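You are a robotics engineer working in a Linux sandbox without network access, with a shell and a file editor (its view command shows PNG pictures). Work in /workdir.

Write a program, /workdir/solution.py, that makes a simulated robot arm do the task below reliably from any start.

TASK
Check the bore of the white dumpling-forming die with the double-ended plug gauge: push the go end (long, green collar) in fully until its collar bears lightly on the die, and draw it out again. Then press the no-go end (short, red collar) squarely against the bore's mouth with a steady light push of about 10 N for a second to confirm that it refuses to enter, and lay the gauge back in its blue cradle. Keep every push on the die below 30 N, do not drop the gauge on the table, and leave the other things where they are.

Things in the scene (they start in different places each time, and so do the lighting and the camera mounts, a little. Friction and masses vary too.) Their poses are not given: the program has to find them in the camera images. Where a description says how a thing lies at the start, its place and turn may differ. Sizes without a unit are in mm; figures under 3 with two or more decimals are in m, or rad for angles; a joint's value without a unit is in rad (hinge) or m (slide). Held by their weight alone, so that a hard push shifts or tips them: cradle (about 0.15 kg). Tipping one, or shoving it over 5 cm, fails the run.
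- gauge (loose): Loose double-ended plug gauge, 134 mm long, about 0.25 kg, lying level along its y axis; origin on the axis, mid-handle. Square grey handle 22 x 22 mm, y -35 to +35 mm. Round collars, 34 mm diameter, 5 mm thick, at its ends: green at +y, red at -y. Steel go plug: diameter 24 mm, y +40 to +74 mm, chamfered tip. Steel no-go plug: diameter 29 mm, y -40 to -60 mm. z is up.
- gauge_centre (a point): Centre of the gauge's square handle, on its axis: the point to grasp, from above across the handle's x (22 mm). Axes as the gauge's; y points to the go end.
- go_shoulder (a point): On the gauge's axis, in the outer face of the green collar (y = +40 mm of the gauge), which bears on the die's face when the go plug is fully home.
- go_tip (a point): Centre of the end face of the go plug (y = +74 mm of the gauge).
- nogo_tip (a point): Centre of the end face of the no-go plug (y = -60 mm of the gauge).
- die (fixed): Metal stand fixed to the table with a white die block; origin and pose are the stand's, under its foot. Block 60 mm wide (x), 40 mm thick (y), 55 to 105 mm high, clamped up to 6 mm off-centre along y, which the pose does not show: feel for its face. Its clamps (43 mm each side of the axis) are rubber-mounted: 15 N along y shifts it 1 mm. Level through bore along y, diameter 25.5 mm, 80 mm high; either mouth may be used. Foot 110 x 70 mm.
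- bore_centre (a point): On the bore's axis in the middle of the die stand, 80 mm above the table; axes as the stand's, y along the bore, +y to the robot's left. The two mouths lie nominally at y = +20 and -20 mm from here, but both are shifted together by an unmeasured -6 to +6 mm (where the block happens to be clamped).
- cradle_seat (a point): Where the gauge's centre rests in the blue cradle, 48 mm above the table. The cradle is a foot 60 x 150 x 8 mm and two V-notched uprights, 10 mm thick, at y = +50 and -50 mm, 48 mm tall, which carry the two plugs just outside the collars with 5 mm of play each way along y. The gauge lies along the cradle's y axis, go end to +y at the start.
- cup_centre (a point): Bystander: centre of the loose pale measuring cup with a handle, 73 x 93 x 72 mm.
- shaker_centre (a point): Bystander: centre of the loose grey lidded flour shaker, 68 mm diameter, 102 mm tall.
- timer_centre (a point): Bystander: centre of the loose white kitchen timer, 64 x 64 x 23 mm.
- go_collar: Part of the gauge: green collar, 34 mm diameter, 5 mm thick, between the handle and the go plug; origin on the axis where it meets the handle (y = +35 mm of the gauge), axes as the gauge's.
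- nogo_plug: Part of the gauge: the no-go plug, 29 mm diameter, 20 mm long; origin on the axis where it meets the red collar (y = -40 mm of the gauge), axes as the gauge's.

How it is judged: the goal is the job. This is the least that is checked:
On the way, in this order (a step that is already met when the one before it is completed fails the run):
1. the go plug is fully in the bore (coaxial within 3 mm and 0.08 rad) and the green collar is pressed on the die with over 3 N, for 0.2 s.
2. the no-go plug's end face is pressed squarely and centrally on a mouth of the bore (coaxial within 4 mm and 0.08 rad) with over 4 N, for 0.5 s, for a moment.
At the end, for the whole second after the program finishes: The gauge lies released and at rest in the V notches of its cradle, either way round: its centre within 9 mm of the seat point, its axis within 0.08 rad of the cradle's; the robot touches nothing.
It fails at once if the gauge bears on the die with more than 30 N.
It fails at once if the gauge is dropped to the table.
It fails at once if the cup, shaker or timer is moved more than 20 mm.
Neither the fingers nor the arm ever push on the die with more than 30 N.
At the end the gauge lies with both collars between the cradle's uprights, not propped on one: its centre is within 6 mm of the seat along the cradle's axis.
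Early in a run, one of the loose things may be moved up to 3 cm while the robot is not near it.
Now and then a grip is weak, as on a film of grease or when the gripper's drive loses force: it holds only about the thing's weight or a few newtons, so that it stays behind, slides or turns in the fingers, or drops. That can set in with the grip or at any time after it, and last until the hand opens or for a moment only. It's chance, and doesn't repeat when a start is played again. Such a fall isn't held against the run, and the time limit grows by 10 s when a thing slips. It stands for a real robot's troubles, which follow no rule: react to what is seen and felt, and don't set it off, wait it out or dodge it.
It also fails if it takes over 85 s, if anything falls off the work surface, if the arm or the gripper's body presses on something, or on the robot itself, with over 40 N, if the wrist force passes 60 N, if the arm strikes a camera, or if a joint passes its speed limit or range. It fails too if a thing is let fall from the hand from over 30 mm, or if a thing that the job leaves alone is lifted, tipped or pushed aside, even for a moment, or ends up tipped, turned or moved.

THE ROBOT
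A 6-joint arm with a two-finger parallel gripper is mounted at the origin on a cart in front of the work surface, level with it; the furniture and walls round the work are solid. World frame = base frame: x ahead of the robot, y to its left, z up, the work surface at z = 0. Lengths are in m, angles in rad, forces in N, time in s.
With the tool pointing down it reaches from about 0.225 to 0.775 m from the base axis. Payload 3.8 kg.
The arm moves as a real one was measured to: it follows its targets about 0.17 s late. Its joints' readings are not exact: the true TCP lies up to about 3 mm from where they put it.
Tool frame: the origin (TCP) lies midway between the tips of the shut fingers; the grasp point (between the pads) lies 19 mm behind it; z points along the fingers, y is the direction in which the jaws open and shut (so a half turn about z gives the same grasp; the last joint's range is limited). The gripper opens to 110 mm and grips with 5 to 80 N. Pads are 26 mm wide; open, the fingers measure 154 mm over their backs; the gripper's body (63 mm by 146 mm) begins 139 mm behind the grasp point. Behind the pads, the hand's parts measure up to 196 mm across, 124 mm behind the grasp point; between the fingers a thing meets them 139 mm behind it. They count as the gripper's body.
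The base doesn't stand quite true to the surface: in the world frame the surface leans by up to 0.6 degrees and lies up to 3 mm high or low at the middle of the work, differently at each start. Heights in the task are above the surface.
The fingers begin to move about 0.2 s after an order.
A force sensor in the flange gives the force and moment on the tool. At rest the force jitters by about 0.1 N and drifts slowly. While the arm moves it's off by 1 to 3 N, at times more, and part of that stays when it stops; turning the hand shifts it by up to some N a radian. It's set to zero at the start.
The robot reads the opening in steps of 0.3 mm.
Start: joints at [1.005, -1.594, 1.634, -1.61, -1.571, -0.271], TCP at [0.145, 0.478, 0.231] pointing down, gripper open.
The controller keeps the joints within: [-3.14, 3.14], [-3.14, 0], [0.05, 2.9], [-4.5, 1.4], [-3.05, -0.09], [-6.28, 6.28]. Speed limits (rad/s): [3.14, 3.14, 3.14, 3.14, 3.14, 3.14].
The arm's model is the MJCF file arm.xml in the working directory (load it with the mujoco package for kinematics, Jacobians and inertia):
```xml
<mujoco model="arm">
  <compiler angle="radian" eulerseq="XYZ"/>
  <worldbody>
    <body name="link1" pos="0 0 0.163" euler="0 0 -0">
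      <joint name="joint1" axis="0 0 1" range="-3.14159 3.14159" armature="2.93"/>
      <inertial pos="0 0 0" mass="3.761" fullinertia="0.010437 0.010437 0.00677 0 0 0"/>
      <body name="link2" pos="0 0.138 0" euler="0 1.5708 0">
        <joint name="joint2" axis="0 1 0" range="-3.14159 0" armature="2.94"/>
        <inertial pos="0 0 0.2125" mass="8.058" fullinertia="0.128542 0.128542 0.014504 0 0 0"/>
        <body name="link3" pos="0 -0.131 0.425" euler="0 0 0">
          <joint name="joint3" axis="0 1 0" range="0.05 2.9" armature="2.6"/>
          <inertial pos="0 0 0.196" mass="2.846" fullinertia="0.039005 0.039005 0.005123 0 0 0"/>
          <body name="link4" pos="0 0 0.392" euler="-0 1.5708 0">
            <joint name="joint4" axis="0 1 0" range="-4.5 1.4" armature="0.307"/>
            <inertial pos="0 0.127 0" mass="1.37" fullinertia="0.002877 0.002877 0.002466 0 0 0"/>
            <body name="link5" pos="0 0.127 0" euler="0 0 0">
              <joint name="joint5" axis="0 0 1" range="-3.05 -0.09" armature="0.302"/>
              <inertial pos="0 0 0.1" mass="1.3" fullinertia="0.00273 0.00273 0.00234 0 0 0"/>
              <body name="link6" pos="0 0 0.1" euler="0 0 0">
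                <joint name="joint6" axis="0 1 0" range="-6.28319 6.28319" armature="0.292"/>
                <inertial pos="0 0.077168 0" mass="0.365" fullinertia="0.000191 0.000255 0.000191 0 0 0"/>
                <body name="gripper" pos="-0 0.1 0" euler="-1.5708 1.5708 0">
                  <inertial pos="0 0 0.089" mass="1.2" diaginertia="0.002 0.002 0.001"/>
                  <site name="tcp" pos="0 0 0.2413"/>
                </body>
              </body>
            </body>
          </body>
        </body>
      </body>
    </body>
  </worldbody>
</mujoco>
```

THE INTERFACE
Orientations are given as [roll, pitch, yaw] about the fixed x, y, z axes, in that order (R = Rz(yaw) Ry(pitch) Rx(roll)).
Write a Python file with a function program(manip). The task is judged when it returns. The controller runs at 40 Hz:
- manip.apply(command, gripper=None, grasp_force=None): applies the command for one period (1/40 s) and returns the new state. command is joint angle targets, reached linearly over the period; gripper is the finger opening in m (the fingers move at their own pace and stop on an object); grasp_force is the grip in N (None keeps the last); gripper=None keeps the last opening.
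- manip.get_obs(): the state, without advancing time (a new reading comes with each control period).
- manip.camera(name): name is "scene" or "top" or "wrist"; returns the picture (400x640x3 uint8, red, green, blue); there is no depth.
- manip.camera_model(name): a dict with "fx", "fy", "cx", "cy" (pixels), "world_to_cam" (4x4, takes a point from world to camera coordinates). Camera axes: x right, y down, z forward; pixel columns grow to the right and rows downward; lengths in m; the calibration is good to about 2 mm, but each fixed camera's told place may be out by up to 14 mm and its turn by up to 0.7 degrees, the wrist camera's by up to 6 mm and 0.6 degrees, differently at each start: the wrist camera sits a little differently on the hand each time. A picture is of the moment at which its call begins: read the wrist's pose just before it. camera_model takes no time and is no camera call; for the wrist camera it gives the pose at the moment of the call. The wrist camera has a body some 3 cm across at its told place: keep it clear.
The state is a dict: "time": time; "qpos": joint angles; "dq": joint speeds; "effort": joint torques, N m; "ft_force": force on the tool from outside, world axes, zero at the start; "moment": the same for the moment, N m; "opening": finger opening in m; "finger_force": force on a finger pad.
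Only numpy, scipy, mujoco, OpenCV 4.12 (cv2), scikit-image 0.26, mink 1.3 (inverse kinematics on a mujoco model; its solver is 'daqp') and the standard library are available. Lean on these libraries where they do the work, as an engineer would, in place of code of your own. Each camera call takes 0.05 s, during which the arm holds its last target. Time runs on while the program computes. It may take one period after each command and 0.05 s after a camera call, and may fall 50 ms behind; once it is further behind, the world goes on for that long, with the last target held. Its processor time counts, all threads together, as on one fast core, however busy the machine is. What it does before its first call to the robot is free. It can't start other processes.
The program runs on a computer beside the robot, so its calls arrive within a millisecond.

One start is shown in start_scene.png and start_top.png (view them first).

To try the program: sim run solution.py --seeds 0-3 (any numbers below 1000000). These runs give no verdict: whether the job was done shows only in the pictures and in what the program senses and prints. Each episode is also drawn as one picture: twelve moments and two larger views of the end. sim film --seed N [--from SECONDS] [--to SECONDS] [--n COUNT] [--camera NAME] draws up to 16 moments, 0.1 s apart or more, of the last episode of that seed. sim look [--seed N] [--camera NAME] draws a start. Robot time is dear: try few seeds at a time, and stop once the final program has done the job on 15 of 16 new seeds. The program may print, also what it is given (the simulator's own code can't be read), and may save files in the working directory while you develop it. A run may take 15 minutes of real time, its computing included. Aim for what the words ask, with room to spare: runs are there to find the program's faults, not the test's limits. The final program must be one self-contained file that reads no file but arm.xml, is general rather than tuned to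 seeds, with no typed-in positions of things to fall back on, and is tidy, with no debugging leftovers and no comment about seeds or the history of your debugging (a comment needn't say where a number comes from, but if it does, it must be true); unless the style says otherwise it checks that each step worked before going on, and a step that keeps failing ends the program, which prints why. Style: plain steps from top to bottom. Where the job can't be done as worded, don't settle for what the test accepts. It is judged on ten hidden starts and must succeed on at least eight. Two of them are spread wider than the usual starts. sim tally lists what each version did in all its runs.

View /workdir/start_scene.png

View /workdir/start_top.png

```bash
cd /workdir; ls -la; cat arm.xml | head -5; sim --help; sim run --help; sim look --help; sim film --help; nproc
```

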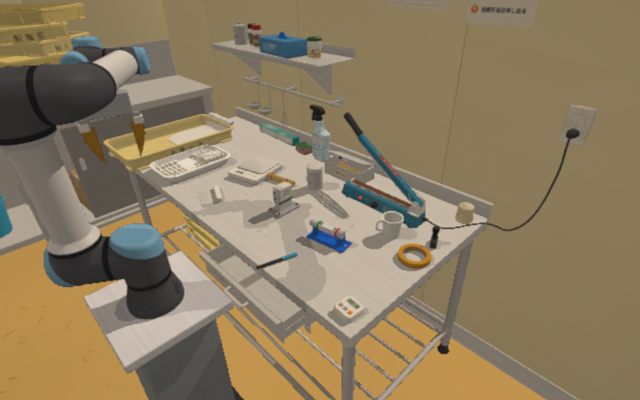

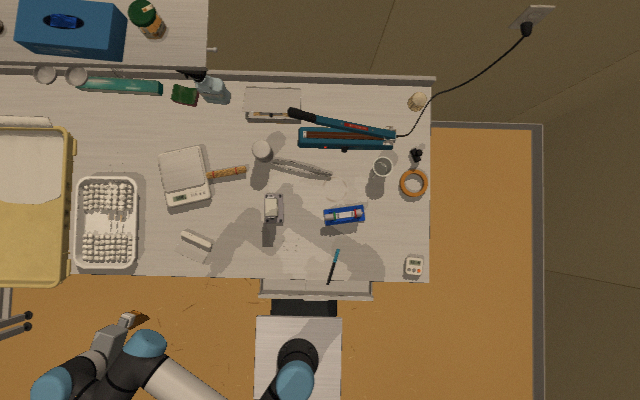

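```text
total 708
drwxr-xr-x  3 agent agent   4096 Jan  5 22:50 .
drwxr-xr-x 23 root  root    4096 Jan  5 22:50 ..
-rw-r--r--  1 agent agent   1907 Jan  1  1970 arm.xml
drwxr-xr-x  2 agent agent   4096 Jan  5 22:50 pics
-rw-r--r--  1 agent agent 308383 Jan  1  1970 start_scene.png
-rw-r--r--  1 agent agent 393925 Jan  1  1970 start_top.png
<mujoco model="arm">
  <compiler angle="radian" eulerseq="XYZ"/>
  <worldbody>
    <body name="link1" pos="0 0 0.163" euler="0 0 -0">
      <joint name="joint1" axis="0 0 1" range="-3.14159 3.14159" armature="2.93"/>
usage: sim [-h] {run,look,film,tally} ...

positional arguments:
  {run,look,film,tally}

options:
  -h, --help            show this help message and exit
usage: sim run [-h] [--seeds SEEDS] [--film] program

positional arguments:
  program

options:
  -h, --help     show this help message and exit
  --seeds SEEDS
  --film
usage: sim look [-h] [--seed SEED] [--camera CAMERA]

options:
  -h, --help       show this help message and exit
  --seed SEED
  --camera CAMERA
usage: sim film [-h] [--seed SEED] [--from START] [--to STOP] [--n N]
                [--camera CAMERA]

options:
  -h, --help       show this help message and exit
  --seed SEED
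  --from START
  --to STOP
  --n N
  --camera CAMERA
4
```

```bash
cd /workdir; for s in 0 1 2 3 4 5 6 7; do sim look --seed $s --camera top; done; sim look --seed 0 --camera wrist; ls pics; sim tally
```

```text
picture: /workdir/pics/look_1.png
picture: /workdir/pics/look_2.png
picture: /workdir/pics/look_3.png
picture: /workdir/pics/look_4.png
picture: /workdir/pics/look_5.png
picture: /workdir/pics/look_6.png
picture: /workdir/pics/look_7.png
picture: /workdir/pics/look_8.png
picture: /workdir/pics/look_9.png
look_1.png
look_2.png
look_3.png
look_4.png
look_5.png
look_6.png
look_7.png
look_8.png
look_9.png
no runs yet
```

```bash
cd /workdir; python -c "
import cv2,numpy as np
im=[cv2.imread(f'pics/look_{i}.png') for i in range(1,9)]
print(im[0].shape)
s=im[0].shape[1]/640
c=[cv2.resize(i[int(60*s):int(310*s),int(130*s):int(480*s)],(700,500),interpolation=cv2.INTER_CUBIC) for i in im]
cv2.imwrite('m1.png',np.vstack([np.hstack(c[0:2]),np.hstack(c[2:4])]))
cv2.imwrite('m2.png',np.vstack([np.hstack(c[4:6]),np.hstack(c[6:8])]))
"
```

View /workdir/m1.png

View /workdir/m2.png

View /workdir/pics/look_9.png

```text
(400, 640, 3)
```

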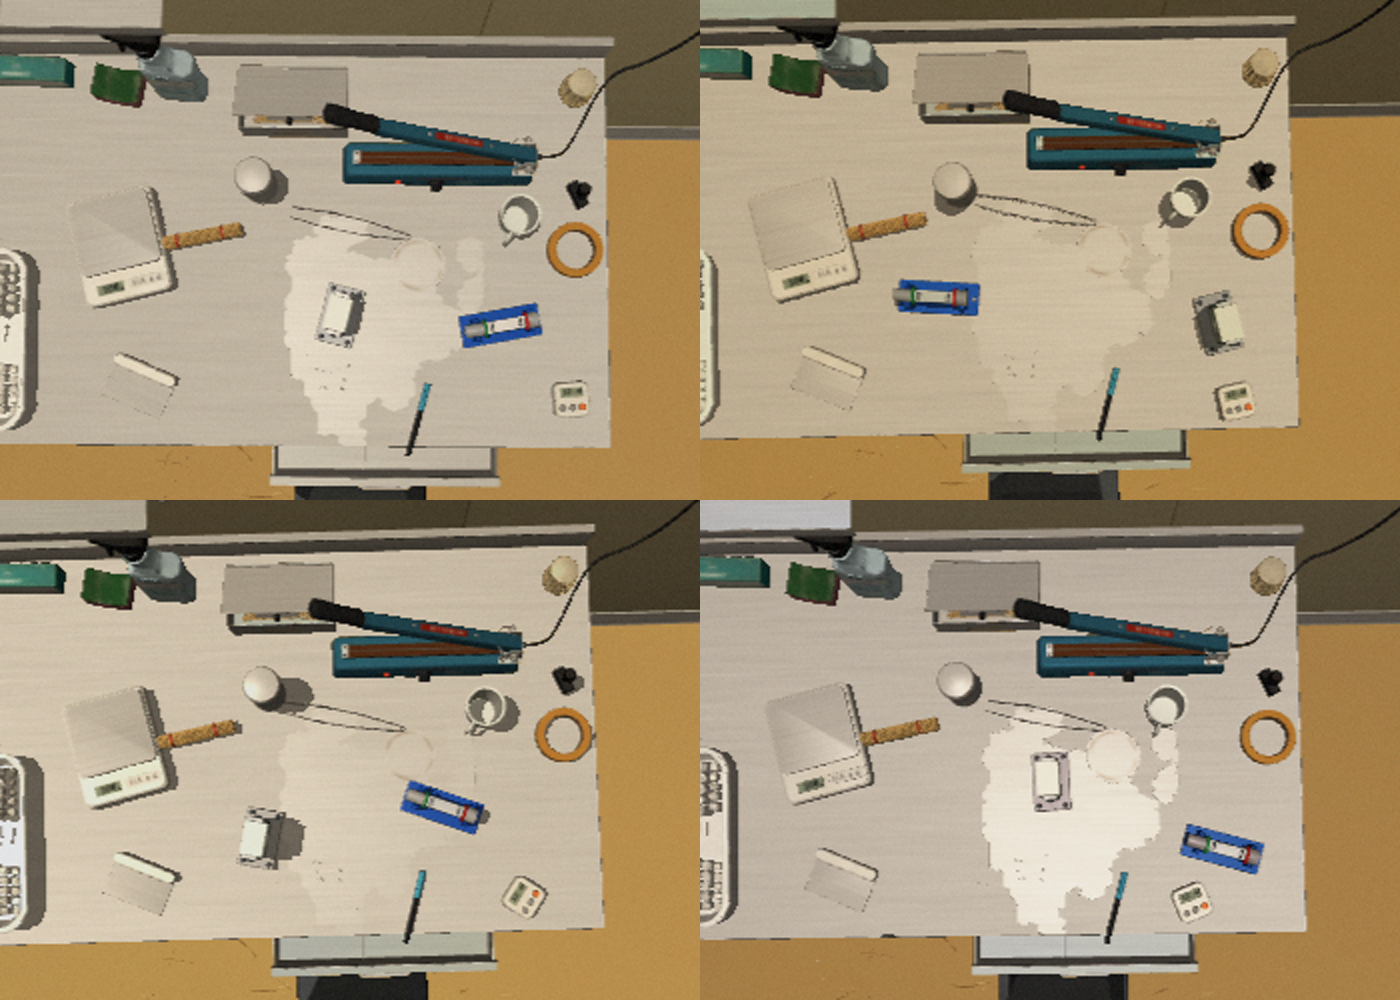

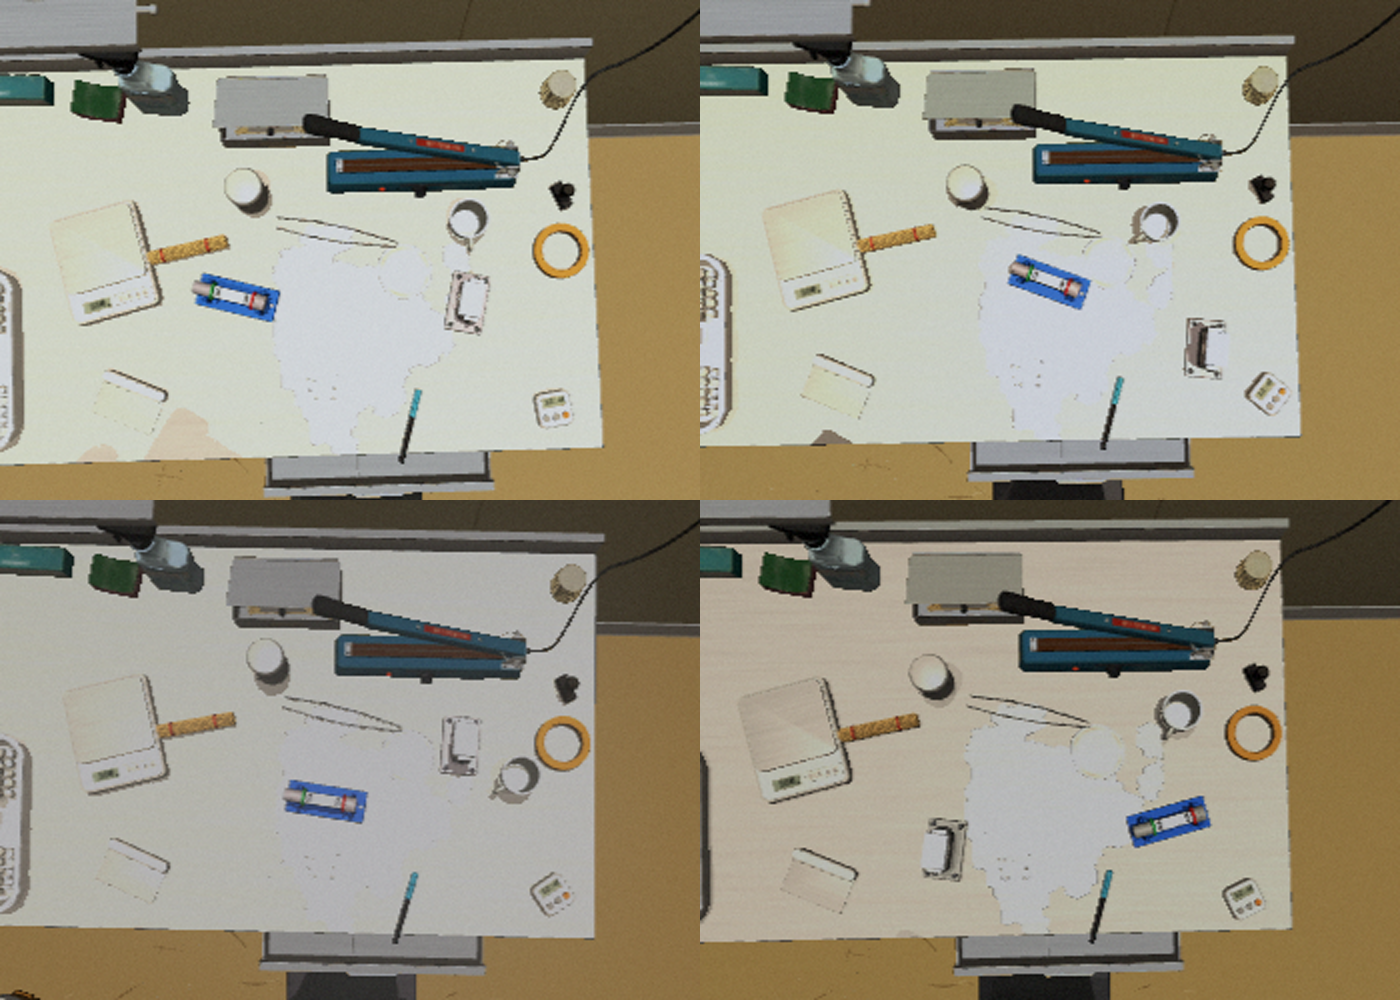

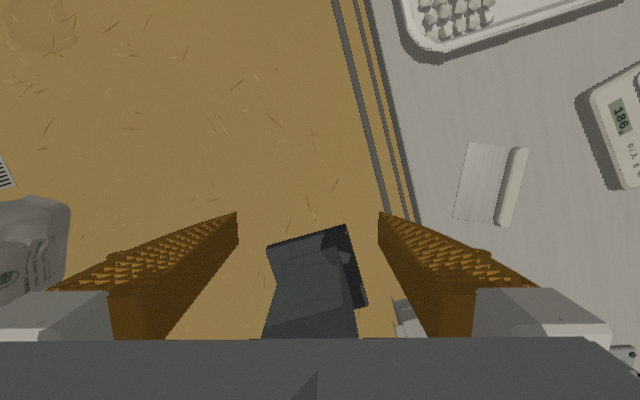

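```bash
cd /workdir; mkdir -p d; cat > probe0.py <<'E'
import numpy as np, pickle, time, os, mujoco
def program(manip):
    d={}
    for n in ("top","scene","wrist"):
        d[n]=(manip.camera_model(n),manip.camera(n))
    o=manip.get_obs(); d['obs']=o
    m=mujoco.MjModel.from_xml_path('arm.xml'); da=mujoco.MjData(m); da.qpos[:]=o['qpos']; mujoco.mj_kinematics(m,da)
    T=np.eye(4);T[:3,:3]=da.site_xmat[0].reshape(3,3);T[:3,3]=da.site_xpos[0]
    np.set_printoptions(precision=4,suppress=True)
    print(o);print(T)
    for n in ("top","scene","wrist"):
        c=d[n][0];print(n,{k:c[k] for k in c if k!='world_to_cam'});print(np.linalg.inv(c['world_to_cam']))
    print(np.linalg.inv(T)@np.linalg.inv(d['wrist'][0]['world_to_cam']))
    f=f'd/p0_{time.time():.3f}.pkl';print(f)
    pickle.dump(d,open(f,'wb'))
E
time sim run probe0.py --seeds 0-1; ls d
```

```text
seed 0: ran (1.45 s)
  peaks (forces smoothed over 0.04 s; joint_speed as a share of its limit): {'wrist_N': 0.02, 'joint_speed': 0.0}
  printed:
    {'time': 0.15, 'qpos': array([ 1.0047, -1.5943,  1.6338, -1.6103, -1.5708, -0.2713]), 'dq': array([ 0.0007, -0.0017, -0.0025,  0.0003,  0.0007, -0.0004]), 'effort': array([  0.0045, -23.5501, -24.5477,  -2.7916,  -0.0023,  -0.0028]), 'ft_force': array([-0.0223,  0.1094, -0.0956]), 'moment': array([ 0.0068, -0.0028, -0.0025]), 'finger_force': 0.0, 'opening': 0.110446}
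    [[-0.2906 -0.9569 -0.      0.1453]
     [-0.9569  0.2906 -0.      0.4784]
     [ 0.      0.     -1.      0.2311]
     [ 0.      0.      0.      1.    ]]
    top {'fx': 367.44724499165517, 'fy': 367.44724499165517, 'cx': 317.74421291316963, 'cy': 204.48507676482302}
    [[-0.003  -0.9978  0.0656  0.498 ]
     [-1.      0.0033  0.0044 -0.0465]
     [-0.0046 -0.0656 -0.9978  1.3941]
     [ 0.      0.      0.      1.    ]]
    scene {'fx': 379.7604369687338, 'fy': 379.7604369687338, 'cx': 320.9902363372026, 'cy': 200.78764132189008}
    [[ 0.7371 -0.3807  0.5584 -0.1799]
     [-0.6748 -0.3681  0.6397 -0.9164]
     [-0.038  -0.8483 -0.5282  0.7793]
     [ 0.      0.      0.      1.    ]]
    wrist {'fx': 291.0403539121306, 'fy': 291.0403539121306, 'cx': 323.3287275111325, 'cy': 196.15244153424382}
    [[ 0.9566 -0.2857 -0.0575  0.1771]
     [-0.2914 -0.9369 -0.1933  0.538 ]
     [ 0.0013  0.2016 -0.9795  0.4517]
     [ 0.      0.      0.      1.    ]]
    [[ 0.0009  0.9795  0.2016 -0.0663]
     [-1.      0.0011 -0.0011 -0.0131]
     [-0.0013 -0.2016  0.9795 -0.2206]
     [ 0.      0.      0.      1.    ]]
    d/p0_1799214520.848.pkl
seed 1: ran (1.45 s)
  peaks (forces smoothed over 0.04 s; joint_speed as a share of its limit): {'wrist_N': 0.03, 'joint_speed': 0.0}
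  printed:
    {'time': 0.15, 'qpos': array([ 1.0047, -1.5943,  1.6338, -1.6103, -1.5708, -0.2713]), 'dq': array([-0.0017, -0.0021, -0.0008, -0.0024, -0.0025,  0.0019]), 'effort': array([ -0.2487, -23.1473, -24.574 ,  -2.8162,  -0.0093,   0.0051]), 'ft_force': array([ 0.1049, -0.0217,  0.0083]), 'moment': array([-0.0017,  0.0025, -0.0027]), 'finger_force': 0.0, 'opening': 0.110446}
    [[-0.2906 -0.9569  0.      0.1453]
     [-0.9569  0.2906 -0.      0.4784]
     [ 0.     -0.     -1.      0.2311]
     [ 0.      0.      0.      1.    ]]
    top {'fx': 367.44724499165517, 'fy': 367.44724499165517, 'cx': 317.74421291316963, 'cy': 204.48507676482302}
    [[-0.019  -0.9993  0.0336  0.4991]
     [-0.9998  0.019  -0.0018 -0.0457]
     [ 0.0012 -0.0336 -0.9994  1.381 ]
     [ 0.      0.      0.      1.    ]]
    scene {'fx': 379.7604369687338, 'fy': 379.7604369687338, 'cx': 320.9902363372026, 'cy': 200.78764132189008}
    [[ 0.7451 -0.3616  0.5604 -0.1539]
     [-0.6669 -0.3909  0.6344 -0.8909]
     [-0.0103 -0.8464 -0.5324  0.7826]
     [ 0.      0.      0.      1.    ]]
    wrist {'fx': 291.0403539121306, 'fy': 291.0403539121306, 'cx': 323.3287275111325, 'cy': 196.15244153424382}
    [[ 0.9566 -0.2857 -0.0575  0.1771]
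     [-0.2914 -0.9369 -0.1933  0.538 ]
     [ 0.0013  0.2016 -0.9795  0.4517]
     [ 0.      0.      0.      1.    ]]
    [[ 0.0009  0.9795  0.2016 -0.0663]
     [-1.      0.0012 -0.0011 -0.0131]
     [-0.0013 -0.2016  0.9795 -0.2206]
     [ 0.      0.      0.      1.    ]]
    d/p0_1799214520.827.pkl
2 run
p0_1799214520.827.pkl
p0_1799214520.848.pkl

real	0m2.851s
user	0m0.026s
sys	0m0.005s
```

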